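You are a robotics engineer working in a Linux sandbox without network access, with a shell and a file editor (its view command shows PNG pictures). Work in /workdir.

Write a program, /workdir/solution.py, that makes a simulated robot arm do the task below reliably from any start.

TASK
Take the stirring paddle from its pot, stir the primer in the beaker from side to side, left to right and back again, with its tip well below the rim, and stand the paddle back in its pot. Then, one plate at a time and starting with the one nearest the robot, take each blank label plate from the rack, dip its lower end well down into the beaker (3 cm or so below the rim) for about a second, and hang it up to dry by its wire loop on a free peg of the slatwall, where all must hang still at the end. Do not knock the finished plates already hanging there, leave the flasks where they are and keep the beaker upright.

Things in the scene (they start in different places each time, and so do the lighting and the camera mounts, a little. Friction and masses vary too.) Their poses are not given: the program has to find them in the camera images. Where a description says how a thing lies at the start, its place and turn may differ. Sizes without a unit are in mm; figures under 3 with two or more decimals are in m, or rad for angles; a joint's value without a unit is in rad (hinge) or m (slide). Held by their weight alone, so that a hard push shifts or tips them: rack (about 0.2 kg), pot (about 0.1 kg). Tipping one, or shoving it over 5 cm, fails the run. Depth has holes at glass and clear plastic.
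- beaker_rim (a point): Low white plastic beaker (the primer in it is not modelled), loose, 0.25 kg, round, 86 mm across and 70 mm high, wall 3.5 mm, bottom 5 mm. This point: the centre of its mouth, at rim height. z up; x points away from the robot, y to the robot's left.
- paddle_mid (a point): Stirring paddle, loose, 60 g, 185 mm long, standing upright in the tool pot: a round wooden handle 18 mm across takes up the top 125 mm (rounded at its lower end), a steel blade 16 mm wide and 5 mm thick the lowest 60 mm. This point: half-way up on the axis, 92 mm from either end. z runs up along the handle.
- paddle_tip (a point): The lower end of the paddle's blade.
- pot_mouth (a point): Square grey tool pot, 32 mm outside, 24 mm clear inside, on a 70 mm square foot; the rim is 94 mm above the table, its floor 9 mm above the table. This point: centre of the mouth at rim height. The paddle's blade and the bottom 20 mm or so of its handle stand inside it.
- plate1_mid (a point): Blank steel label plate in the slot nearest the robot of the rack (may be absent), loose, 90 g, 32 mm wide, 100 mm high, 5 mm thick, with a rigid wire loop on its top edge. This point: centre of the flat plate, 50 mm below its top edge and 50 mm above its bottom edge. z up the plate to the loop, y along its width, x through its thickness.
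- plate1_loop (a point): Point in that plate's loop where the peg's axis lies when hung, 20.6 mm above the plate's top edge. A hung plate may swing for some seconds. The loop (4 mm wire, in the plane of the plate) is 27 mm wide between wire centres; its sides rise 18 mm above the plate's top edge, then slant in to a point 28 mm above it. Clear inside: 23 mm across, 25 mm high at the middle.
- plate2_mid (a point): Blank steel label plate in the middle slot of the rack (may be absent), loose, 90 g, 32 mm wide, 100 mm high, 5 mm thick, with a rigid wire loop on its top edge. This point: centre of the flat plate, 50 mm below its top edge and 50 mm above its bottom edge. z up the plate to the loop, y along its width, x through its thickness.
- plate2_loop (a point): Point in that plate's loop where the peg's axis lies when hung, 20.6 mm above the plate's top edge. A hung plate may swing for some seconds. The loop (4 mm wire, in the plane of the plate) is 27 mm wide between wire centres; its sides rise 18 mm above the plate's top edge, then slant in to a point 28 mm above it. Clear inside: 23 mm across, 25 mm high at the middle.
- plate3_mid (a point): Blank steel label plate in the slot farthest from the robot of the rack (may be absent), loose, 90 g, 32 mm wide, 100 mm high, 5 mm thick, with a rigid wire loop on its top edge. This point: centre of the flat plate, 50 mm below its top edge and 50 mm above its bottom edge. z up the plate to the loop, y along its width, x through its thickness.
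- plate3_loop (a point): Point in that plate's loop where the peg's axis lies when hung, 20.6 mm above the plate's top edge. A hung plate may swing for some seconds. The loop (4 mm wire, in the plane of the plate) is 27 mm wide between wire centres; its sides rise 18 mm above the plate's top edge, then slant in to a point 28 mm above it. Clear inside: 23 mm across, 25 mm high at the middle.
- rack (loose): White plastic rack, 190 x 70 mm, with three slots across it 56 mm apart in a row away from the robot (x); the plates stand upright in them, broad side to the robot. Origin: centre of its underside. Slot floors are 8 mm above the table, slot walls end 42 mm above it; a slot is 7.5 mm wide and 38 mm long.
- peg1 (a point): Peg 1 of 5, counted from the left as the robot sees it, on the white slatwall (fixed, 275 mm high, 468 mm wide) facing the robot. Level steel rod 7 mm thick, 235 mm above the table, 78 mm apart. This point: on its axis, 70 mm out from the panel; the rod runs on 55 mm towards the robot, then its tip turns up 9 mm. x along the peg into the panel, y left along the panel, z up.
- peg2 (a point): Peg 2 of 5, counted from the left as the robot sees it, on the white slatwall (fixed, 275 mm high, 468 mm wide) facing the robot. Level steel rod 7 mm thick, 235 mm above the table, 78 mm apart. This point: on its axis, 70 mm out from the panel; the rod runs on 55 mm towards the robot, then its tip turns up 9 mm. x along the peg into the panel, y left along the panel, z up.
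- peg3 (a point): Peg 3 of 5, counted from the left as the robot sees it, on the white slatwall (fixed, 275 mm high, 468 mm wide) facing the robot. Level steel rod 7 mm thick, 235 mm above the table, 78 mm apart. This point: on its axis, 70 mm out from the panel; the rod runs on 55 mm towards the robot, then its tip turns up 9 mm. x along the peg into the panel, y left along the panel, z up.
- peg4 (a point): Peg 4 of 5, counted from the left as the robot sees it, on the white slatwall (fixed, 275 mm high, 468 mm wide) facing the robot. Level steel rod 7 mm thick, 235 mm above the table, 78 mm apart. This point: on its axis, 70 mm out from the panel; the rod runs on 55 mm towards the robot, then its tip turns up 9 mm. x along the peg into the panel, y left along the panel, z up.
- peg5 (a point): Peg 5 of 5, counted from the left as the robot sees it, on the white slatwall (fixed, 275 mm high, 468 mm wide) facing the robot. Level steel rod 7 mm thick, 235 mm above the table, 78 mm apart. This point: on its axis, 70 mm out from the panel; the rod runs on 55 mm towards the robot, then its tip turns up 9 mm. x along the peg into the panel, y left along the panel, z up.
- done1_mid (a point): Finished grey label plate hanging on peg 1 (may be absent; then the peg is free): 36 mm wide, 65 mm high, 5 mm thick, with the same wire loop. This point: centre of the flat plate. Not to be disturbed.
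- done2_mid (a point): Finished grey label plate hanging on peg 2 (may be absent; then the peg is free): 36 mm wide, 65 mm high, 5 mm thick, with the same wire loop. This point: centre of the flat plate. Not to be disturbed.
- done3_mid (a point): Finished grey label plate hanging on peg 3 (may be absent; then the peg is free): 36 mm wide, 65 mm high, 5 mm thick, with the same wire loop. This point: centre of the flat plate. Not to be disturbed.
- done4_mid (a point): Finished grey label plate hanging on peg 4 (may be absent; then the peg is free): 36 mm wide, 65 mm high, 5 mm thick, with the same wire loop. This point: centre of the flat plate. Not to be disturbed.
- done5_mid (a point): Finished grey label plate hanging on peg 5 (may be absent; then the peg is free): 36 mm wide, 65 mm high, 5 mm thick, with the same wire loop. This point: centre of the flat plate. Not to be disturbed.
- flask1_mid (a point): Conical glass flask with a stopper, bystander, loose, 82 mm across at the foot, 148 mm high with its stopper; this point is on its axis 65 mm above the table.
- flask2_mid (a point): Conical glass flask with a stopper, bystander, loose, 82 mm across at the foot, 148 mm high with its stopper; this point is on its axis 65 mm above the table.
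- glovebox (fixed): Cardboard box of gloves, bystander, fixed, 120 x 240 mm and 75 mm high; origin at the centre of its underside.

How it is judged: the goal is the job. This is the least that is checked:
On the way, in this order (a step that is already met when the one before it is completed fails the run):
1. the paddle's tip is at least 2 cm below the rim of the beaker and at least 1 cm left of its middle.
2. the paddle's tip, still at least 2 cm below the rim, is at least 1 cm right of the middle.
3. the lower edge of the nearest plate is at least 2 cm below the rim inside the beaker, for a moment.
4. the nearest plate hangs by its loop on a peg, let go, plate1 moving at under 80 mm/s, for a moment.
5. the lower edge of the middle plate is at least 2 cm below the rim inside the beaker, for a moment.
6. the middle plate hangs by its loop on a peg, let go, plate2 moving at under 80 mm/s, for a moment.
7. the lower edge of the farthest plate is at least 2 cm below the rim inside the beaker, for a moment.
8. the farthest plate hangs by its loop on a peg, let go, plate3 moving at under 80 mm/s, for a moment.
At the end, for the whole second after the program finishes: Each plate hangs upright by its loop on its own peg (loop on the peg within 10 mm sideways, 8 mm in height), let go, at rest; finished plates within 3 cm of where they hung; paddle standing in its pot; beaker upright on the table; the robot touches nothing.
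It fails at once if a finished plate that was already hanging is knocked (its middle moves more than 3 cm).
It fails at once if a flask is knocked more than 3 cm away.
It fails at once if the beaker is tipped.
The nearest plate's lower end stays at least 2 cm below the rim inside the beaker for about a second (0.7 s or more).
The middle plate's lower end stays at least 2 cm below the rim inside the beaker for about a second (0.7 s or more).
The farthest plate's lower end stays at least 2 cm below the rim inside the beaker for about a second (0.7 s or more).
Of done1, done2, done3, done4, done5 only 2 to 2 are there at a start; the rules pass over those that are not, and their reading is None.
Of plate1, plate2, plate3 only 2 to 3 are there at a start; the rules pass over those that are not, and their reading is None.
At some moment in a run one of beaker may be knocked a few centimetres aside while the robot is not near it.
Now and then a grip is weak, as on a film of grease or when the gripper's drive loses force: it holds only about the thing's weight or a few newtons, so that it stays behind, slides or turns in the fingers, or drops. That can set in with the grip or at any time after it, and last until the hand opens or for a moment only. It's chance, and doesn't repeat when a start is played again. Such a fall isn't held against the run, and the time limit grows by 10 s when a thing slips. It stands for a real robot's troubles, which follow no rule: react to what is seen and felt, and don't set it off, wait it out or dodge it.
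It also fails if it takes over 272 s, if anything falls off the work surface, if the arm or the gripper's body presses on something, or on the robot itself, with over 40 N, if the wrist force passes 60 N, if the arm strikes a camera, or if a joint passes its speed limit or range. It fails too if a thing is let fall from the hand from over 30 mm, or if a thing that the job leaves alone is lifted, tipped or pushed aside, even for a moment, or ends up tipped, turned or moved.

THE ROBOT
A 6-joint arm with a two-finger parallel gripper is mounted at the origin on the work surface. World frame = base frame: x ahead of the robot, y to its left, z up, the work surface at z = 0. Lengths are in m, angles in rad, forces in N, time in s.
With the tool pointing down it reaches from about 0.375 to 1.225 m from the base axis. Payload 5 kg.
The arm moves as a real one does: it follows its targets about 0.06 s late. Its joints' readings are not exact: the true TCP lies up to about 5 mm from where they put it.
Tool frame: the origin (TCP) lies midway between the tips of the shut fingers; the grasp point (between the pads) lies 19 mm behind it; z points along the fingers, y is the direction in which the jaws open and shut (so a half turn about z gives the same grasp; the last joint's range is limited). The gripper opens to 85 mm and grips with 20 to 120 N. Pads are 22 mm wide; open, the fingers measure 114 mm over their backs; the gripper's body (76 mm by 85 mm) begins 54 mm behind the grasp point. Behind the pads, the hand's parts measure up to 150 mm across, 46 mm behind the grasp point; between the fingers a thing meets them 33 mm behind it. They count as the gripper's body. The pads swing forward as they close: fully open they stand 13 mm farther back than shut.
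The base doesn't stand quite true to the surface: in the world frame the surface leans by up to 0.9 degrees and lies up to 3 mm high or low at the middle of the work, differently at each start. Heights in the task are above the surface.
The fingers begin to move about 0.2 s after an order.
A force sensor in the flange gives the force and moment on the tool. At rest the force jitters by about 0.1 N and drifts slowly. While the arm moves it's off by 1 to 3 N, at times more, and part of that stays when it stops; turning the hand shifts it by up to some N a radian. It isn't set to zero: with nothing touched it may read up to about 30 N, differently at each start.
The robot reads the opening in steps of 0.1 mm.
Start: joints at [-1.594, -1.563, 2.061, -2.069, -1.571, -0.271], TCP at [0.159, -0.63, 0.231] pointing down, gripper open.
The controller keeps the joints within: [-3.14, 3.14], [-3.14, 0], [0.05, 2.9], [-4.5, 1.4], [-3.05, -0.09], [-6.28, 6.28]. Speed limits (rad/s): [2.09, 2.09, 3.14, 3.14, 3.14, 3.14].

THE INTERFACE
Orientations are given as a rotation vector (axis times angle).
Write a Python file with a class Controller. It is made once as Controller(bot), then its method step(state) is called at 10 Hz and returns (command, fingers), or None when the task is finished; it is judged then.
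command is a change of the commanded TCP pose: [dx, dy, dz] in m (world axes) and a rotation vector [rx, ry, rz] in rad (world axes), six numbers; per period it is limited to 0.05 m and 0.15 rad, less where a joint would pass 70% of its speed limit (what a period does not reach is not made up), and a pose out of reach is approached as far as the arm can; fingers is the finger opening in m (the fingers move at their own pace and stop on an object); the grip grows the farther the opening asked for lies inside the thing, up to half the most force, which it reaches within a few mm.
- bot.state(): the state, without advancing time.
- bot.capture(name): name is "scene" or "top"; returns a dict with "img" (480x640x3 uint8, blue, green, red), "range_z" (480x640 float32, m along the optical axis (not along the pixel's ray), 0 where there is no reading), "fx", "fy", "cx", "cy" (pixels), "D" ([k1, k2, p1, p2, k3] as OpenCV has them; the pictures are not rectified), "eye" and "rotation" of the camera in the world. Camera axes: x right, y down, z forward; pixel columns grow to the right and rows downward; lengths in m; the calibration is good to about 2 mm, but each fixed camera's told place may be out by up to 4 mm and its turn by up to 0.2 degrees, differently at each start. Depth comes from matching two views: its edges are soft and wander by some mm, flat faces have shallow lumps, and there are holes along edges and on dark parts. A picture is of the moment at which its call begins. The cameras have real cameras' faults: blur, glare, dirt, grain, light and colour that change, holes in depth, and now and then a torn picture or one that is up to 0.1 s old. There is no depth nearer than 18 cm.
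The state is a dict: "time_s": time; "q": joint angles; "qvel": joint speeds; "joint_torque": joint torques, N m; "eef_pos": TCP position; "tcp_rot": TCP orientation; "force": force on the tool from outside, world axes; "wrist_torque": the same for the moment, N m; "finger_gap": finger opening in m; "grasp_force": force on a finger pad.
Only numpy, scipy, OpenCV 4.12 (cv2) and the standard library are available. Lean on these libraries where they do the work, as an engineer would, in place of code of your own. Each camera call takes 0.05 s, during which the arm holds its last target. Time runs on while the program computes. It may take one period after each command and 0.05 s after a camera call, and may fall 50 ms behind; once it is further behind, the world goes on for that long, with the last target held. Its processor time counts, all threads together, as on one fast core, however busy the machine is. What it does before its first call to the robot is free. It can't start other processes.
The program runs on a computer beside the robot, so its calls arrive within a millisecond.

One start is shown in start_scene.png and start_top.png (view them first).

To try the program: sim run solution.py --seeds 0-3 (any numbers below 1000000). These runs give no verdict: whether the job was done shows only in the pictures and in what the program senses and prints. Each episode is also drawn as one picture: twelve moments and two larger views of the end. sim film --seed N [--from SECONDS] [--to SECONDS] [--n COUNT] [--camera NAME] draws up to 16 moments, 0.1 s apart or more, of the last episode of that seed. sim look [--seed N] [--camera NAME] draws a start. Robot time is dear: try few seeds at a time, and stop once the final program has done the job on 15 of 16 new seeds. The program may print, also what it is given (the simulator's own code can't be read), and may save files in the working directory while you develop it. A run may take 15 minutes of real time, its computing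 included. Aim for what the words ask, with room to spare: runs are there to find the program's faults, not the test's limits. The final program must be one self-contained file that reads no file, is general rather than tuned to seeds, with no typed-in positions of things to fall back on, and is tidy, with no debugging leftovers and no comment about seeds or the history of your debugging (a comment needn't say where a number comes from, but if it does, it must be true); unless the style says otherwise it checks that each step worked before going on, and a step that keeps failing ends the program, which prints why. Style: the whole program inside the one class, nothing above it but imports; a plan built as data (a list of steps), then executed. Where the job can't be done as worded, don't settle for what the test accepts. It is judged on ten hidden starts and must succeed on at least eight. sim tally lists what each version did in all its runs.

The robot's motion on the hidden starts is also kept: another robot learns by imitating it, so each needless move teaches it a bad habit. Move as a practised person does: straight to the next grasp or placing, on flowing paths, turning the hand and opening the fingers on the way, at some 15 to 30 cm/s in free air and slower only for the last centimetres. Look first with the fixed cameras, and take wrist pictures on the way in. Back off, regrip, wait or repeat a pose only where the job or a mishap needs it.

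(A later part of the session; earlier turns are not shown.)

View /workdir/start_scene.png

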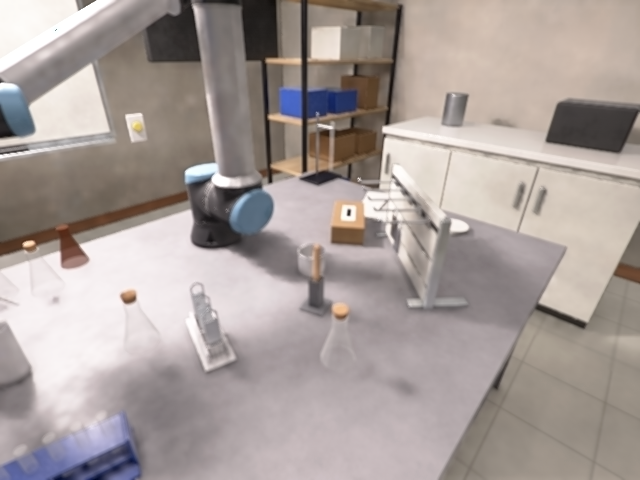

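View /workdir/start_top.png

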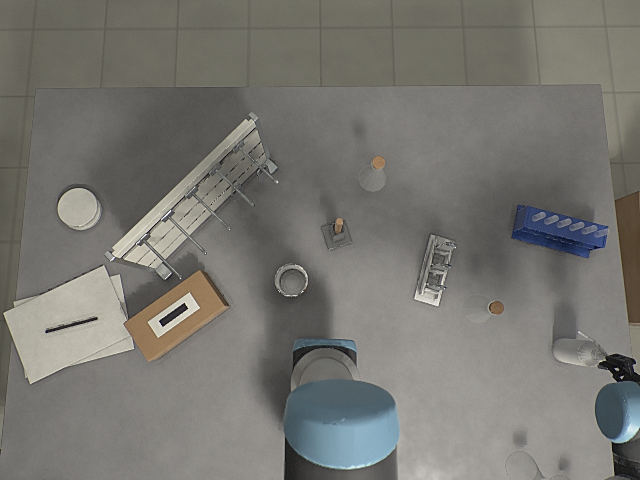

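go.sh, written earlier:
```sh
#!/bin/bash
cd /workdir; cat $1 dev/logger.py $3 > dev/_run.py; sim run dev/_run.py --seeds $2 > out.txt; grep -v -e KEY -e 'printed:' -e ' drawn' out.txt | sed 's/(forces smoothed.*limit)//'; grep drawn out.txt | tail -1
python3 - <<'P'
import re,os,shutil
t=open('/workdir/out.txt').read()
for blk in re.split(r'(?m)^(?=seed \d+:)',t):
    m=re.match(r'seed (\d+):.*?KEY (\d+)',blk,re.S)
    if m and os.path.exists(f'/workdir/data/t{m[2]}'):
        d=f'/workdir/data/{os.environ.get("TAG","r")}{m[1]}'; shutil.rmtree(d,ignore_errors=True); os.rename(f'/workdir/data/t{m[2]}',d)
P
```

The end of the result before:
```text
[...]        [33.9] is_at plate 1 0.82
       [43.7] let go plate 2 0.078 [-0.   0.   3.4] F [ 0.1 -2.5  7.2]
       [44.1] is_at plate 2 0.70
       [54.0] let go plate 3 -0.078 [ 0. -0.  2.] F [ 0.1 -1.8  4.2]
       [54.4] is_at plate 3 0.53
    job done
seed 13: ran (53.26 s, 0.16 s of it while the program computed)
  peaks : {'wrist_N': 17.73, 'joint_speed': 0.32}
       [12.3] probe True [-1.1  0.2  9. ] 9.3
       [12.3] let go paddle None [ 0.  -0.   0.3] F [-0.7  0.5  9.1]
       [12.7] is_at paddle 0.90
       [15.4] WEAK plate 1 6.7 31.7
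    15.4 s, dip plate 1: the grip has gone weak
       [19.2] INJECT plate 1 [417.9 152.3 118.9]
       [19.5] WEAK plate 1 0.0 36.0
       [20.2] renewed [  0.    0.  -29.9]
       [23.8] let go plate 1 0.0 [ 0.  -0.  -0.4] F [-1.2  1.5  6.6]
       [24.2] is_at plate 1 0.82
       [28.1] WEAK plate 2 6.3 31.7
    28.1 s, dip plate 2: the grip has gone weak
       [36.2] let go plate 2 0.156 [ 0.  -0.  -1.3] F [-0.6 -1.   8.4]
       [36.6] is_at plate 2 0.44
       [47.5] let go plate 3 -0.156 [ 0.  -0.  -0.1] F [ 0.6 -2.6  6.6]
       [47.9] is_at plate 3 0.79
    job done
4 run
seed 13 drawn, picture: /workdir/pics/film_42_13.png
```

```bash
cd /workdir; cat > dev/t13.py <<'E'
from t8 import *
for d in sys.argv[1:]:
    L,N=rec.read(d); b=PB(d); c=Controller(b); list(c.survey(None))
    def dep(v,pose,zs): return np.array([np.nanmedian(c.behind(v,c.apply(pose,c.grid([-.002,.002],[-.002,.002],np.linspace(z-.01,z+.01,8))))) for z in zs])*1000
    print(d,'start depth',dep(c.before[1],c.paddle.pose,(.11,.13,.15)))
    for tag,i,t,a in N:
        if tag!='sight': continue
        b.set(i,3); v=c.look('scene',3); s=(a[0][:3,3]-v['pose'][:3,3]); s[2]=0; s/=np.linalg.norm(s)
        print(t,'sight in tool',s@a[0][:3,:3],'gap',b.st['finger_gap'],b.st['grasp_force'],'grip',a[1][:3,3]*1000,'depth',dep(v,a[0]@a[1],(.03,.08,.1,.12)))
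E
python3 dev/t13.py i11 i12; python3 dev/t11.py i11 i12; python3 -c "
import cv2; a=cv2.imread('/workdir/pics/A.png'); cv2.imwrite('/workdir/pics/A.png',a[:400])"
```

View /workdir/pics/A.png

```text
i11 start depth [-7.158 -9.831 -7.345]
11.2667 sight in tool [-0.663 -0.749  0.   ] gap 0.013385999999999999 55.670018792152405 grip [  0.497   0.    166.315] depth [  4.264  -8.745 -11.428 -13.896]
12.0167 sight in tool [-0.672 -0.74   0.   ] gap 0.013385999999999999 55.67199468612671 grip [ 12.031   0.    166.315] depth [13.593  2.531  0.136 -3.176]
28.1667 sight in tool [-0.673 -0.74  -0.003] gap 0.013385999999999999 55.80645561218262 grip [ 11.979   0.    166.313] depth [14.582  2.931 -1.143 -4.882]
28.9167 sight in tool [-0.673 -0.739 -0.007] gap 0.013385999999999999 55.81008553504944 grip [ 11.572   0.    166.308] depth [14.951  3.321  0.324 -2.273]
i12 start depth [-9.177 -8.933 -8.987]
11.0583 sight in tool [-0.551 -0.834  0.   ] gap 0.016422 56.68537616729736 grip [ -0.287   0.    161.347] depth [210.369  -0.735  -5.011  -1.942]
11.8083 sight in tool [-0.547 -0.837 -0.019] gap 0.016422 56.67661428451538 grip [-10.067   0.    161.253] depth [-13.5   -15.021 -13.389 -11.853]
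```

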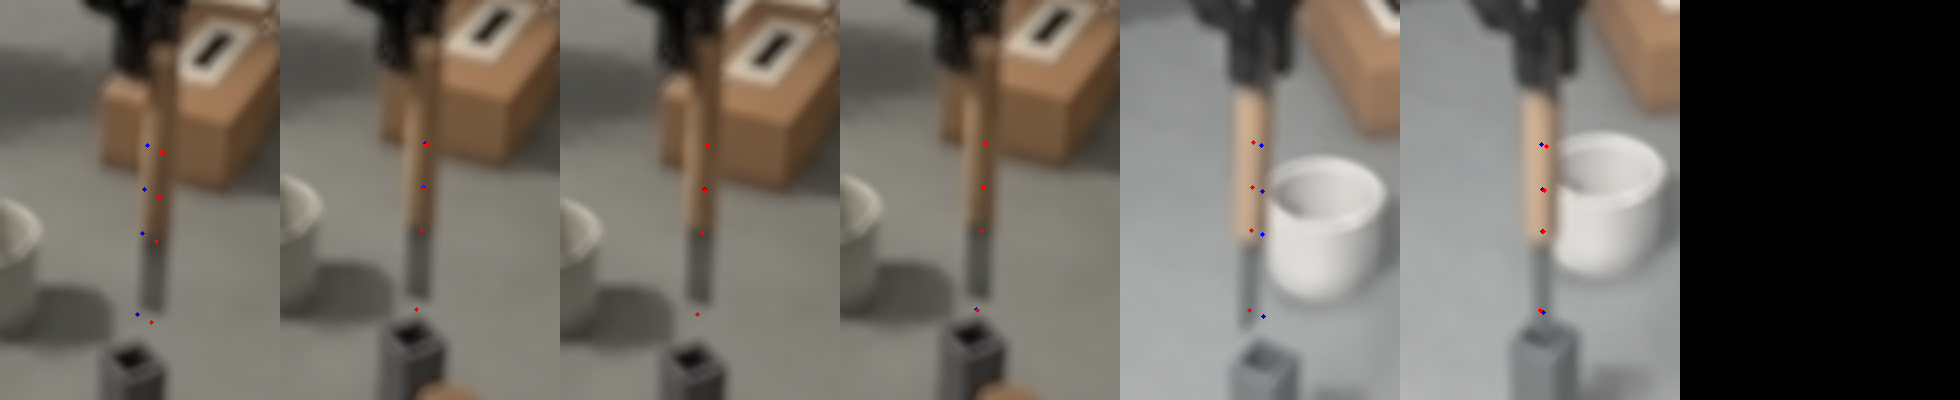

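```bash
cd /workdir; cat > /tmp/e.py <<'E'
import sys; sys.path.insert(0,'/workdir/dev')
from ed import *
rep('''        self.paddle.grip = np.linalg.inv(self.pose) @ seen @ self.frame(0, 0, slide) @ np.linalg.inv(pivot) @ believed
''','''        seen = seen @ self.frame(0, 0, slide) @ np.linalg.inv(pivot) @ believed
        # Caught at the pads' edges it can also lean along the line of sight, which shows in the handle's depth.
        gaps = self.behind(scene, self.apply(seen, self.grid([-0.002, 0.002], [-0.002, 0.002], np.linspace(0.07, 0.11, 12))))
        gaps = gaps[np.abs(gaps) < 0.03] + 0.0085
        if len(gaps) > 15 and abs(np.median(gaps)) > 0.003:
            seen = self.shifted(seen, np.median(gaps) * sight * (1, 1, 0) / np.linalg.norm(sight))
        self.paddle.grip = np.linalg.inv(self.pose) @ seen
''')
E
python3 /tmp/e.py; . dev/mk.sh; mk "SALT=1;WHICH=[-1];WHEN=(0.6,5.5)"; cat dev/x_swing.py >> /tmp/x.py; TAG=i dev/go.sh solution.py 16-21 /tmp/x.py | grep -v -e 'is_at pad' -e 'let go pad'; python3 dev/t9.py $(for s in 16 17 18 19 20 21; do python3 -c "
import sys;sys.path.insert(0,'dev');import rec
print('i$s' if any(n[0]=='swing' for n in rec.read('i$s')[1]) else '')"; done)
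```

```text
seed 16: ran (73.62 s, 1.22 s of it while the program computed)
  peaks : {'wrist_N': 59.39, 'joint_speed': 0.28}
       [11.8] probe True [-0.5  0.6  9. ] 9.3
       [15.8] WEAK plate 1 15.0 31.6
       [19.7] renewed [ 0.   0.  -3.4]
       [24.1] let go plate 1 0.078 [ 0.  -0.  -0.2] F [-0.2 -2.1  5.8]
       [24.5] is_at plate 1 0.62
       [34.7] let go plate 2 0.0 [-0.   0.   0.7] F [ 0.2 -1.3  3.4]
       [35.1] is_at plate 2 0.33
       [38.9] WEAK plate 3 11.5 31.6
    38.9 s, dip plate 3: the grip has gone weak
       [41.0] WEAK plate 3 29.3 31.2
       [42.6] INJECT plate 3 [484.  -32.1 155.4]
    43.3 s, dip plate 3: the plate 3 has slipped out
    44.0 s, dip plate 3: touched something (60 N)
       [47.3] found plate [486.6 -38.    3.4] [-2.4  4.3 99.9]
       [47.3] grasp plate 3 tilt 2.8 in obj [ 0.  0. 91.] phi 0.0 62.0 False
       [57.8] probe True [-4.7  4.8 32.3] 4.1
       [57.8] renewed [-0.  -0.   0.9]
       [62.4] probe True [ 1.4 -1.   3.2] 113.0
       [62.4] let go plate 3 0.156 [-0.   0.  -1.4] F [ 0.3 -1.6  3.3]
       [62.8] is_at plate 3 0.68
    job done
seed 17: ran (71.63 s, 2.02 s of it while the program computed)
  peaks : {'wrist_N': 56.68, 'joint_speed': 0.4}
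       [12.0] probe True [-0.3  1.1  9.4] 9.3
       [21.5] let go plate 1 0.0 [ 0.  -0.   1.1] F [ 0.  -2.9  5.9]
       [21.9] is_at plate 1 0.73
       [25.5] beaker 2 [-30.2 -44.8] True
       [31.9] let go plate 2 -0.156 [-0.  0.  2.] F [ 0.6 -1.9  4.3]
       [32.3] is_at plate 2 0.83
       [37.6] INJECT plate 3 [386.4 -60.2 174.1]
       [37.9] WEAK plate 3 0.0 36.0
    38.4 s, dip plate 3: the plate 3 has slipped out
    39.1 s, dip plate 3: touched something (56 N)
       [42.4] cal REJECTED
       [42.4] found plate [413.4 -36.2   6.8] [-52.8 -52.2  67. ]
       [42.4] grasp plate 3 tilt 48.0 in obj [ -0.   0. 101.] phi 0.0 58.0 False
       [49.4] cal REJECTED
       [55.4] probe True [-7.1  8.2 46.6] 3.0
       [55.4] renewed [-0. -0.  2.]
       [60.1] probe True [ 1.2 -1.8  4.3] 116.6
       [60.1] let go plate 3 0.078 [-0.  -0.   2.2] F [-0.3 -2.1  3.9]
       [60.5] is_at plate 3 0.50
    job done
seed 18: ran (58.54 s, 0.14 s of it while the program computed)
  peaks : {'wrist_N': 21.73, 'joint_speed': 0.3}
       [12.1] probe True [-0.6  0.2  8.6] 9.3
       [22.0] let go plate 1 0.078 [ 0.  -0.  -0.4] F [-0.2 -1.1  4.8]
       [22.4] is_at plate 1 0.47
       [26.3] beaker 2 [58.4  3.2] True
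       [28.0] WEAK plate 2 8.4 31.7
       [30.5] renewed [ 0.   0.  -4.9]
       [34.8] let go plate 2 0.0 [-0.   0.  -0.2] F [-0.7 -2.   6.4]
       [35.2] is_at plate 2 0.65
       [44.3] INJECT plate 3 [453.7 336.3 207. ]
       [44.6] WEAK plate 3 0.0 36.0
    45.1 s, hang plate 3: the plate 3 has slipped out
    job done
seed 19: ran (73.9 s, 2.1 s of it while the program computed)
  peaks : {'wrist_N': 22.48, 'joint_speed': 0.35}
       [11.8] probe True [-0.2  0.6  9.2] 9.3
       [14.8] beaker 2 [25.6 22.4] True
       [21.7] let go plate 1 0.156 [-0.   0.   3.3] F [-0.5 -3.1  6.4]
       [22.1] is_at plate 1 0.38
       [26.6] WEAK plate 2 6.8 31.7
    26.6 s, dip plate 2: the grip has gone weak
       [34.2] let go plate 2 0.078 [-0.  0.  3.] F [ 0.1 -1.7  4. ]
       [34.6] is_at plate 2 0.56
       [42.6] INJECT plate 3 [484.2  37.  173.1]
       [42.9] WEAK plate 3 0.0 36.0
    42.9 s, hang plate 3: the plate may have shifted in the fingers
    43.3 s, hang plate 3: the plate 3 has slipped out
       [46.6] found plate [446.7  60.3  18.8] [ 64.7 -54.3  53.5]
       [46.6] grasp plate 3 tilt 42.9 in obj [ -2.3   0.  101.3] phi 15.0 58.0 False
       [53.1] cal REJECTED
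       [59.0] probe True [-5.3  0.9 24.9] 1.4
       [59.0] renewed [0.  0.  3.6]
       [62.7] probe True [ 4.4 -4.4 14.4] 119.3
       [62.7] let go plate 3 -0.078 [-0.   0.   4.9] F [ 0.9 -6.5 15. ]
       [63.1] is_at plate 3 0.00
    job done
seed 20: ran (71.52 s, 2.57 s of it while the program computed)
  peaks : {'wrist_N': 52.62, 'joint_speed': 0.37}
    /workdir/dev/_run.py:1344: RuntimeWarning: invalid value encountered in arccos
      if g[2,2]>-.99 or thing.fallen: self.p('grasp',thing.name,'tilt',np.degrees(np.arccos(-g[2,2])),'in obj',(np.linalg.inv(thing.pose)@g)[:3,3]*1000,'phi',np.degrees(np.arccos(-g[:3,2]@thing.pose[:3,2])),gap*1000,t)
       [5.2] WEAK paddle 22.5 17.4
    5.2 s, stir paddle: the grip has gone weak
       [13.3] probe True [-0.   0.4  9.7] 9.4
       [23.6] let go plate 2 0.0 [ 0.  -0.  -0.1] F [-1.7  4.7  9.5]
       [24.0] is_at plate 2 0.75
       [30.5] INJECT plate 3 [496.8  44.9 191.9]
       [30.7] WEAK plate 3 0.0 35.3
    31.2 s, dip plate 3: the plate 3 has slipped out
       [34.4] found plate [511.6  71.5   2.3] [-14.9  -0.5  98.9]
       [34.4] grasp plate 3 tilt 8.6 in obj [ 0.  0. 78.] phi nan 62.0 False
    39.7 s, dip plate 3: the fingers did not close on it
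    40.4 s, dip plate 3: touched something (52 N)
       [43.4] beaker 2 [  3.6 -18.2] True
       [43.4] found plate [494.   -4.8   6.1] [13.  73.  67.1]
       [43.4] grasp plate 3 tilt 18.5 in obj [  4.5   0.  102.2] phi 30.0 58.0 False
       [56.2] probe True [-3.1  1.1 23.2] 1.4
       [56.2] renewed [0.  0.  3.6]
       [60.2] probe True [-8.4  3.7 14.5] 118.7
       [60.2] let go plate 3 -0.078 [-0.   0.   4.3] F [-3.2  8.5 14.8]
       [60.6] is_at plate 3 0.83
    job done
seed 21: ran (85.12 s, 1.97 s of it while the program computed)
  peaks : {'wrist_N': 13.09, 'joint_speed': 0.49}
       [12.3] probe True [-1.   0.4  7.6] 9.2
       [22.5] let go plate 1 -0.156 [-0.   0.   1.3] F [-1.3 -0.1  9.7]
       [22.9] is_at plate 1 0.77
       [32.6] let go plate 2 -0.078 [-0.   0.  -0.6] F [ 1.1 -1.4  2.4]
       [33.0] is_at plate 2 0.67
       [36.4] beaker 2 [-41.3 -61.2] True
       [41.2] INJECT plate 3 [478.6 158.1 204.5]
       [41.5] WEAK plate 3 0.0 36.0
    41.9 s, hang plate 3: the plate 3 has slipped out
       [45.2] found plate [520.  205.6   2.5] [82.9 56.   0. ]
       [45.2] grasp plate 3 tilt 30.0 in obj [-3.   0.  34.5] phi 120.0 62.0 True
       [52.9] probe True [-2.2 -1.1  5.7] -2.7
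       [61.1] probe True [-1.1  0.4  3.7] 4.0
       [61.1] let go plate 3 0.078 [-1. -0. -0.] F [-4.  -0.9 -0.5]
       [61.5] grasp plate 3 tilt 45.0 in obj [-4.8  0.  77.2] phi 45.0 62.0 True
       [69.0] probe True [-0.7 -0.1  7.1] -0.8
       [69.9] cal REJECTED
       [76.2] probe True [-2.6  1.2 14.2] 2.6
       [76.2] renewed [-0.   0.   2.4]
       [81.9] probe True [-0.1  1.3  3.4] 112.7
       [81.9] let go plate 3 0.078 [-0.   0.  -1.7] F [0.7 1.1 3.5]
       [82.3] is_at plate 3 0.50
    82.3 s, finish plate 3: no room to get there
    82.6 s, finish plate 3: no room to get there
    82.9 s, finish plate 3: no room to get there
    83.2 s, finish plate 3: no room to get there
    83.5 s, finish plate 3: no room to get there
    83.8 s, finish plate 3: no room to get there
    stopping: 'finish plate 3' failed 6 times
6 run
seed 21 drawn, picture: /workdir/pics/film_48_21.png
i16 t0 65.6 mm rms per 1.2s [[0.21, 0.25], [0.24, 0.26], [0.26, 0.25], [0.25, 0.24], [0.24, 0.19]]
i17 t0 63.6 mm rms per 1.2s [[0.77, 0.85], [0.32, 0.37], [0.03, 0.04], [0.02, 0.04], [0.02, 0.03]]
i18 t0 50.5 mm rms per 1.2s [[0.39, 0.86], [0.61, 0.57], [0.38, 0.61], [0.29, 0.15], [0.12, 0.08]]
i19 t0 65.8 mm rms per 1.2s [[1.36, 1.41], [1.42, 1.31], [1.1, 1.01], [1.09, 0.94], [1.13, 1.07]]
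i20 t0 63.5 mm rms per 1.2s [[0.76, 0.74], [0.63, 0.66], [0.22, 0.13], [0.13, 0.07], [0.2, 0.07]]
```

```bash
cd /workdir; python3 dev/t8.py i20 i19 i17 i16; python3 dev/t9.py i19 i17; cat > /tmp/t.py <<'E'
import sys; sys.path.insert(0,'/workdir/dev')
from t8 import *
for d,t0,t1 in(('i16',42.4,43.6),('i20',38.2,40.5)):
    L,N=rec.read(d); print(d)
    F0=None
    for s,p,o in L:
        if t0<s['time_s']<t1:
            F0=s['force'] if F0 is None else F0; print(round(s['time_s'],1),p[:3,3]*1000,round(o*1000),round(s['finger_gap']*1000,1),round(s['grasp_force'],1),(s['force']-F0).round(0))
L,N=rec.read('i21'); b=PB('i21'); c=Controller(b); list(c.survey(None)); c.state,c.pose,_=L[-1]; print(c.state['q'],c.pose)
for p in c.plates: p.pose=None
w=c.pose@c.frame(0,0,-.055); park=c.frame(.5,-.25,.33)@c.DOWN
print(c.clearances(c.spline([w,park],.05),.054,c.solids())[:,-4:])
E
python3 /tmp/t.py
```

View /workdir/pics/F0.png

View /workdir/pics/A.png

```text
i20 plate 1.1 [266, 40, 38, 22, 19] [np.float64(-0.82), np.float64(-1.29)] (array([0.512, 0.071, 0.002]), array([-0.149, -0.005,  0.989]), np.float64(-0.0))
i20 plate 2.9 [372, 72, 59, 26, 21] [np.float64(-0.94), np.float64(-1.55), np.float64(-0.84), np.float64(-0.93), np.float64(-0.92), np.float64(-1.43)] (array([ 0.494, -0.005,  0.006]), array([0.13 , 0.73 , 0.671]), np.float64(-0.1))
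i19 plate 2.9 [468, 118, 82, 66, 47] [np.float64(-0.96), np.float64(-1.63), np.float64(-0.63), np.float64(-0.55), np.float64(-0.98), np.float64(-0.96)] (array([0.453, 0.056, 0.009]), array([ 0.567, -0.495,  0.658]), np.float64(0.07))
i17 plate 2.8 [425, 144, 121, 47, 44] [np.float64(-0.99), np.float64(-1.48), np.float64(-0.77), np.float64(-0.74), np.float64(-0.94), np.float64(-1.08)] (array([ 0.413, -0.036,  0.006]), array([-0.526, -0.521,  0.672]), np.float64(-0.03))
i16 plate 3.1 [276, 50, 49, 42, 21] [np.float64(-0.7), np.float64(-1.31), np.float64(-0.79), np.float64(-0.66), np.float64(-0.63), np.float64(-0.5)] (array([ 0.487, -0.038,  0.003]), array([-0.024,  0.043,  0.999]), np.float64(0.05))
i19 t0 65.8 mm rms per 1.2s [[1.36, 1.41], [1.42, 1.31], [1.1, 1.01], [1.09, 0.94], [1.13, 1.07]]
i17 t0 63.6 mm rms per 1.2s [[0.77, 0.85], [0.32, 0.37], [0.03, 0.04], [0.02, 0.04], [0.02, 0.03]]
i16
42.5 [483.994 -32.128 162.996] 24 31.2 27.8 [0. 0. 0.]
42.6 [483.994 -32.128 155.436] 24 31.2 27.8 [-0.  1. -2.]
42.7 [483.994 -32.128 147.876] 24 31.2 27.8 [-0.  1. -1.]
42.8 [483.994 -32.128 140.316] 24 31.2 27.8 [-1.  1. -2.]
42.9 [483.994 -32.128 132.756] 24 36.0 0.0 [-1.  1. -1.]
43.0 [483.994 -32.128 125.259] 24 36.0 0.0 [-1.  1. -0.]
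43.1 [483.994 -32.128 121.663] 24 36.0 0.0 [-0.  1.  1.]
43.2 [483.994 -32.128 119.463] 24 36.0 12.7 [-0. -0. 32.]
43.3 [483.994 -32.128 119.463] 24 24.6 23.7 [ 2. -0. 58.]
43.4 [483.994 -32.128 119.463] 24 24.1 24.1 [ 1. -1. 59.]
43.5 [483.994 -32.128 119.463] 24 24.1 23.7 [ 1. -1. 58.]
43.6 [488.471 -34.308 128.036] 54 24.1 23.7 [ 1. -1. 58.]
i20
38.2 [493.664  70.892 121.96 ] 62 62.0 0.0 [0. 0. 0.]
38.3 [494.404  70.916 117.034] 62 62.0 0.0 [-0. -1. -0.]
38.4 [495.145  70.941 112.107] 62 62.0 0.0 [-0. -0. -1.]
38.5 [495.885  70.966 107.18 ] 62 62.0 0.7 [-1.  0.  1.]
38.6 [496.626  70.991 102.254] 62 62.0 0.0 [ 0. -0. -1.]
38.7 [497.366  71.016  97.327] 62 62.0 0.0 [-1. -1. -0.]
38.8 [498.106  71.041  92.4  ] 62 62.0 0.0 [-1. -1. -1.]
38.9 [498.847  71.066  87.474] 62 62.0 0.0 [-1. -1. -0.]
39.0 [499.587  71.091  82.547] 62 62.0 0.0 [-1. -1. -1.]
39.1 [500.049  71.106  79.475] 24 62.0 0.0 [-1. -1.  0.]
39.2 [500.049  71.106  79.475] 24 62.0 4.1 [-1.  1.  8.]
39.3 [500.049  71.106  79.475] 24 62.0 7.3 [-3.  2. 15.]
39.4 [500.049  71.106  79.475] 24 49.0 16.9 [-1.  9. 36.]
39.5 [500.049  71.106  79.475] 24 33.9 24.4 [-2. 12. 48.]
39.6 [500.049  71.106  79.475] 24 24.3 25.3 [-3. 13. 50.]
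39.7 [500.049  71.106  79.475] 24 24.1 25.2 [-3. 13. 50.]
39.8 [500.049  71.106  79.475] 24 24.1 25.2 [-3. 13. 50.]
39.9 [500.049  71.106  79.475] 24 24.1 25.2 [-3. 13. 50.]
40.0 [503.276  71.035  86.599] 54 24.1 25.2 [-3. 13. 50.]
40.1 [501.54   70.978  97.481] 54 24.1 10.3 [ 3.  5. 24.]
40.2 [499.412  70.908 110.825] 54 24.0 0.0 [-0. -1. -2.]
40.3 [497.284  70.839 124.168] 54 37.3 0.0 [ 0. -0. -0.]
40.4 [501.54   70.978  97.481] 54 52.2 0.0 [ 0. -1. -1.]
[-0.201 -1.718  2.62  -3.037 -1.01  -3.834] [[-0.559 -0.613  0.559  0.553]
 [-0.433  0.79   0.433  0.226]
 [-0.707  0.    -0.707  0.191]
 [ 0.     0.     0.     1.   ]]
[[ 0.273  0.028  0.039  0.094]
 [ 0.277  0.028  0.041  0.081]
 [ 0.281  0.031  0.043  0.068]
 [ 0.285  0.036  0.046  0.056]
 [ 0.29   0.043  0.049  0.044]
 [ 0.296  0.05   0.052  0.033]
 [ 0.302  0.059  0.056  0.024]
 [ 0.308  0.068  0.059  0.015]
 [ 0.314  0.076  0.062  0.007]
 [ 0.321  0.084  0.066 -0.   ]
 [ 0.329  0.09   0.069 -0.008]
 [ 0.336  0.096  0.072 -0.015]
 [ 0.344  0.101  0.074 -0.021]
 [ 0.352  0.105  0.077 -0.028]
 [ 0.36   0.108  0.079 -0.035]
 [ 0.369  0.11   0.08  -0.042]
 [ 0.377  0.111  0.082 -0.049]
 [ 0.386  0.111  0.082 -0.056]
 [ 0.394  0.111  0.083 -0.063]]
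```

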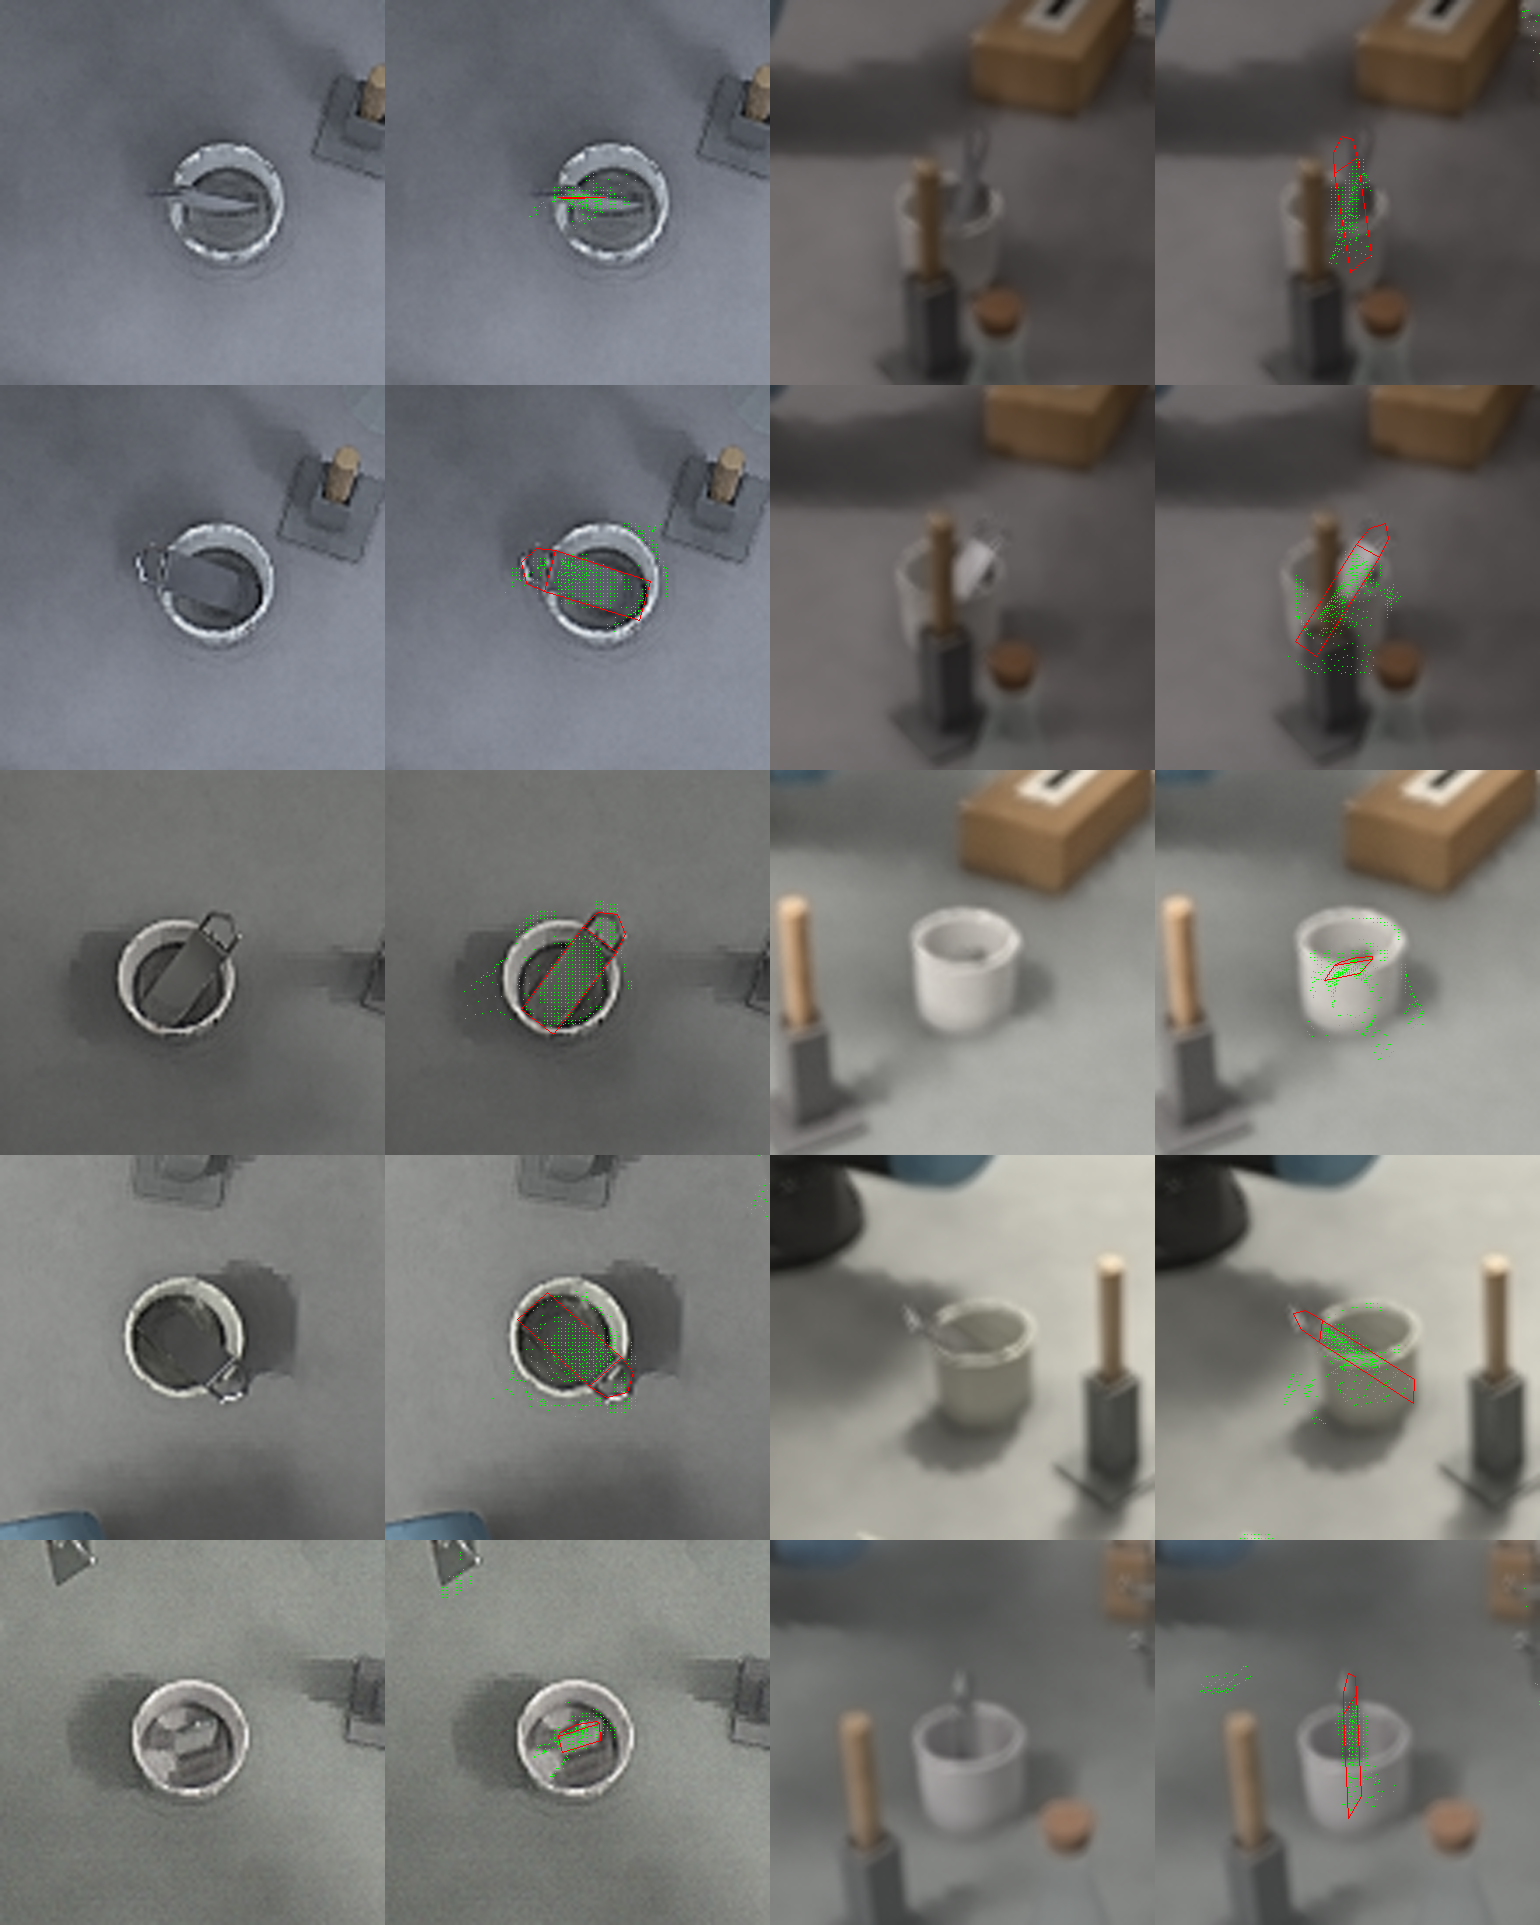

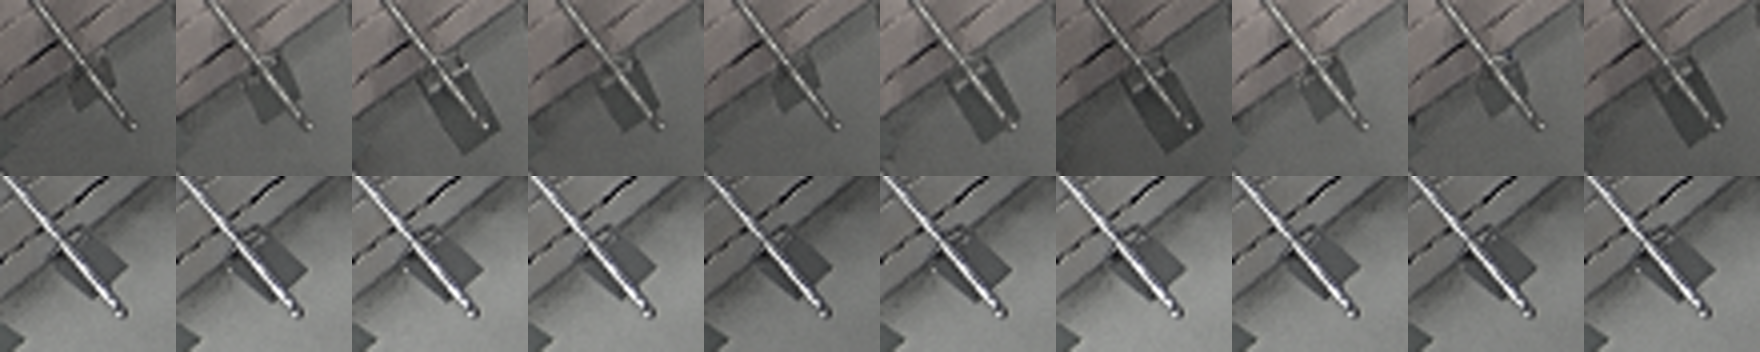

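```bash
cd /workdir; cat > /tmp/e.py <<'E'
import sys; sys.path.insert(0,'/workdir/dev')
from ed import *
meth('follow','''
    def follow(self, legs):
        """Pass along legs given as (name, control poses, speed), watching grip and force."""
        start, samples = self.pose, self.schedule(legs)
        for number, (leg, pose) in enumerate(samples):
            self.check_grip()
            force = self.felt(self.unloaded())
            if np.linalg.norm(force) > self.BUMP * (1 if number > 3 else 2.5):
                self.pose, self.contact = samples[number - 3][1] if number >= 3 else start, force
                raise self.Mishap(f"touched something ({np.linalg.norm(force):.0f} N)")
            self.pose = pose
            yield leg, len(samples) - 1 - number
''')
meth('halt','''
    def halt(self):
        """Come to rest, ease off whatever the hand presses on, and take the pose reached as the commanded one."""
        unloaded = self.unloaded()
        still = 0
        for _ in range(12):
            still = 0 if self.give_way(unloaded) else still + 1
            yield
            if still == 3:
                break
        self.forces.extend([self.forces[-1]] * self.forces.maxlen)
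        self.pose = self.tcp()
        self.sent = self.table @ self.shifted(self.pose, -self.applied)

    def give_way(self, unloaded):
        """Yield a little to a hard push on the hand; returns whether there was one."""
        force = self.felt(unloaded)
        pushed = np.linalg.norm(force) > 1.5 * self.BUMP
        if pushed:
            self.pose = self.shifted(self.pose, 0.002 * force / np.linalg.norm(force))
        return pushed
''')
meth('check_grip','''
    def check_grip(self, strict=True):
        if self.held is None:
            return
        if not self.has_hold() or self.state["grasp_force"] < 0.1:
            self.held.unsure = True
            raise self.Mishap("it is slipping out of the fingers")
        if self.grip_is_weak() and strict:
            if self.held.pose is not None:
                raise self.Mishap("the grip has gone weak")
            self.held.unsure = True

    def unloaded(self):
        """The force sensor's reading, in tool axes, of half a second ago."""
        return np.median(list(self.forces)[:4], 0)
''')
rep('''"""Force on the hand beyond a reading, in tool axes, that was taken with no contact."""''','''"""Force on the hand beyond a reading that was taken with no contact."""''')
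rep("""    def close_on(self, thing):
        for _ in range(3):
""","""    def close_on(self, thing):
        unloaded = self.unloaded()
        for _ in range(3):
""")
rep("""                yield
                if before < thing.width""","""                yield
                self.give_way(unloaded)
                if before < thing.width""")
rep("0.015), 3.5, 0.022)","0.015), 3.5)")
rep("""            if (self.pose @ thing.grip)[2, 3] > 0.048:
                yield from self.move(end_at(0.045), 0.08)
""","""            # A thing that was picked up anew cannot be far out; one that slid may be by the pads' length.
            start = 0.02 if fresh and not self.grip_is_weak() else 0.045
            if (self.pose @ thing.grip)[2, 3] > start + 0.003:
                yield from self.move(end_at(start), 0.07)
""")
rep("""        looked = False
        for leg, _ in self.travel(-self.UP, [(way_in, 0.12)]):
""","""        looked, fresh = False, thing.fallen and thing.pose is not None
        for leg, _ in self.travel(-self.UP, [(way_in, 0.12)]):
            fresh = fresh and not self.grip_is_weak()
""")
rep("0.02 if fresh and not self.grip_is_weak() else 0.045","0.022 if fresh else 0.045")
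rep("0.05 if thing.fallen else 0.12","0.03 if thing.fallen else 0.12")
rep("self.probe(above + 0.008, 4.0, 0.015)","self.probe(above + 0.008, 4.0)")
rep("yield from self.probe(self.pose[2, 3] - rest[2, 3], 4.0, self.SLOW)","yield from self.probe(self.pose[2, 3] - rest[2, 3], 4.0, 0.02)")
# last joint
rep("""        x_axis = poses[:, :3, 0]
        last_joint = np.unwrap(np.r_[self.state["q"][5], np.arctan2(-np.sum(x_axis * wrists[:, :3, 1], 1),
                                                                    np.sum(x_axis * wrists[:, :3, 0], 1))])[1:]
""","")
rep("""0.05 * (5.8 - np.abs(last_joint))]
""",'''0.05 * (5.9 - np.abs(self.last_joint(poses)))]

    def last_joint(self, poses):
        """Angles of the last joint on passing through the poses from where it is now."""
        poses = np.asarray(poses)
        x, y, _ = np.einsum("nij,ni->jn", self.wrist(poses)[:, :3, :3], poses[:, :3, 0])
        return np.unwrap(np.r_[self.state["q"][5], np.arctan2(-y, x)])[1:]
''')
rep("cost += 0.3 * self.angle(grasp, self.rack @ self.DOWN)","cost += 0.3 * self.jaw_angle(grasp, self.rack) + 0.05 * abs(self.last_joint([grasp])[0])")
rep("""        towards = [self.pose] + ([self.wall @ self.DOWN] if thing.kind == "plate" else [])
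""","")
rep("(low, high), towards, left)","(low, high), left)")
rep("(floor, rim + 0.04), [self.pose])","(floor, rim + 0.04))")
rep("heights, towards, stroke=0.0):","heights, stroke=0.0):")
rep("""            cost = 0.3 * sum(self.angle(poses[0], pose) ** 2 for pose in towards)
""","""            cost = 0.3 * self.angle(poses[0], self.pose) ** 2
            if thing.kind == "plate":
                cost += 0.3 * self.jaw_angle(poses[0], self.wall) ** 2
""")
rep("""    @staticmethod
    def apply(""",'''    @staticmethod
    def jaw_angle(a, b):
        """Angle between the y axes of two poses, either way round."""
        return np.arccos(min(abs(a[:3, 1] @ b[:3, 1]), 1))

    @staticmethod
    def apply(''')
rep("""            park = self.frame(0, 0, 0, bearing + swing) @ self.frame(0.5, 0, 0.33) @ self.DOWN
            for _ in self.travel(self.UP, [([self.raised(park, -0.005), park], self.FAST)], thing):
                yield
            self.way_out = None
            yield from self.wait(2)
""","""            yield from self.stand_aside(bearing + swing)
""")
rep("    def in_pot(",'''    def stand_aside(self, bearing):
        poses = [self.frame(0, 0, 0, bearing) @ self.frame(0.5, 0, 0.33, flip) @ self.DOWN for flip in (0, np.pi)]
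        aside = min(poses, key=lambda pose: self.angle(pose, self.pose) + abs(self.last_joint([pose])[0]))
        for _ in self.travel(self.UP, [([self.raised(aside, -0.005), aside], self.FAST)]):
            yield
        self.way_out = None
        yield from self.wait(2)

    def in_pot(''')
meth('hang','''
    def hang(self, plate):
        if self.held is None and plate.peg in self.hanging:
            return
        yield from self.take(plate)
        if plate.unsure:
            yield from self.enter_beaker(plate, self.DIP_DEPTH)
        plate.peg, depth, way = self.choose_peg(plate)
        self.contact = np.zeros(3)
        try:
            for leg, _ in self.travel(self.wall[:3, 0], [(way[:3], 0.045), (way[2:], 0.09)]):
                if plate.unsure and leg != "in":
                    raise self.Mishap("it may have shifted in the fingers")
                yield
            yield from self.seat(plate)
        except self.Mishap:
            plate.unsure = True
            push = self.contact @ self.wall[:3, :3]
            if np.hypot(*push[1:]) > 3:
                self.peg_shift[1:] += 0.003 * push[1:] / np.hypot(*push[1:])
            raise
        if plate.askew:
            # Ease the grip off, so that the pads brake the plate while it turns upright.
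            for self.opening in plate.width + np.linspace(-0.003, 0.001, 25):
                yield
        yield from self.let_go(self.wall @ self.frame(depth, plate.peg, self.PEG_HEIGHT - self.PLATE_LOOP))
        if self.is_at([self.look("scene")], plate, plate.pose, 0.012) < -0.5:
            plate.pose = None
            raise self.Mishap("it does not hang on the peg")
        self.hanging[plate.peg] = depth
''')
rep("    def feel_into_pot(",'''    def seat(self, plate):
        """Lower the loop onto the peg. If a slanting side meets it early, move over towards the loop's point."""
        for _ in range(3):
            if not (yield from self.probe(0.014)) and not self.grip_is_weak():
                raise self.Mishap("the peg was not felt in the loop")
            early = self.apply(self.pose @ plate.grip, (0, 0, self.PLATE_LOOP))[2] - self.PEG_HEIGHT
            sideways = self.contact @ self.wall[:3, 1]
            if early < 0.0025 or abs(sideways) < 0.25 * self.contact[2]:
                return
            self.pose = self.shifted(self.pose, np.copysign(0.002, sideways) * self.wall[:3, 1])
            self.peg_shift[1] += np.copysign(0.0015, sideways)
            yield from self.wait(3)

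    def feel_into_pot(''')
meth('finish','''
    def finish(self, _):
        """Withdraw, and wait until the plates hang still."""
        if any(plate.askew for plate in self.plates):
            yield from self.stand_aside(-0.3)
        else:
            clear = self.shifted(self.way_out, 0.02 * self.UP - 0.06 * self.wall[:3, 0])
            for _ in self.follow([("out", [self.pose, self.way_out, clear], self.NEAR)]):
                yield
        deadline = min(self.state["time_s"] + 60, self.TIME_LIMIT - 8)
        while (yield from self.plates_swing()):
            if self.state["time_s"] > deadline:
                print("a plate still seems to swing")
                break
        yield from self.wait(10)
''')
rep("    def in_pot(",'''    def plates_swing(self):
        """Watch the hung plates for a second; returns whether their pictures change more than their surroundings."""
        views = {"top": [], "scene": []}
        for _ in range(6):
            for name in views:
                views[name].append(self.look(name))
            yield
        ratios = []
        for frames, plate in product(views.values(), self.plates):
            outline = self.apply(plate.pose, self.grid([-0.012, 0.012], [-0.022, 0.022], [0, 0.08]))
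            corners = np.c_[self.project(frames[0], outline)[:2]].astype(np.int32)
            x, y, width, height = cv2.boundingRect(corners)
            window = np.s_[max(y - 12, 0):y + height + 12, max(x - 12, 0):x + width + 12]
            inside = cv2.fillConvexPoly(np.zeros(frames[0]["depth"].shape, np.uint8), cv2.convexHull(corners), 1)[window] > 0
            patches = np.array([cv2.GaussianBlur(frame["img"][window].mean(2), (0, 0), 1.0) for frame in frames])
            patches = patches.reshape(len(frames), -1)
            mean = patches.mean(0)
            lit = np.polynomial.polynomial.polyfit(mean, patches.T, 2).T @ mean ** np.arange(3)[:, None]
            change = np.sort(np.abs(patches - lit), 0)[-2]
            ratios.append(np.percentile(change[inside.ravel()], 92) / np.percentile(change[~inside.ravel()], 92))
        self.ratios = ratios
        return max(ratios) > 1.8

    def in_pot(''')
rep("    ATTEMPTS = 6","    TIME_LIMIT = 272.0\n    ATTEMPTS = 6")
rep("thing.unsure, thing.askew = False, True","thing.unsure, thing.askew = False, thing.askew or thing is self.paddle")
E
python3 /tmp/e.py; cat > dev/t14.py <<'E'
from t8 import *
for d in sys.argv[1:]:
    L,N=rec.read(d); b=PB(d); c=Controller(b); list(c.survey(None))
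    tag,i,t,a=[n for n in N if n[0]=='swing'][0]; c.plates=c.plates[:1]; c.plates[0].pose=a[0]; out=[]
    c.look0=c.look; c.look=lambda n:c.look0('top')
    for k in range(0,34,6):
        b.set(i+k,12); b.d['top']=[f for f in b.d['top'][:6] for _ in (0,1)]; list(c.plates_swing()); out.append(round(c.ratios[0],2))
    print(d,np.array(out))
E
python3 dev/t14.py r6 r7 r8 r9 i16 i17 i18 i19 i20
```

```text
r6 [0.91 0.82 0.99 0.8  0.83 0.9 ]
r7 [1.13 0.87 0.99 0.91 0.87 0.93]
r8 [0.76 0.75 0.77 0.78 0.76 0.81]
r9 [1.06 0.97 0.93 1.02 0.92 1.2 ]
i16 [1.01 1.03 0.98 1.03 1.04 1.  ]
i17 [2.71 2.75 1.6  0.79 1.12 0.72]
i18 [4.46 6.74 7.33 4.86 2.92 2.75]
i19 [3.53 3.43 3.84 5.93 2.66 5.35]
i20 [0.78 0.64 0.64 0.53 0.5  0.52]
```

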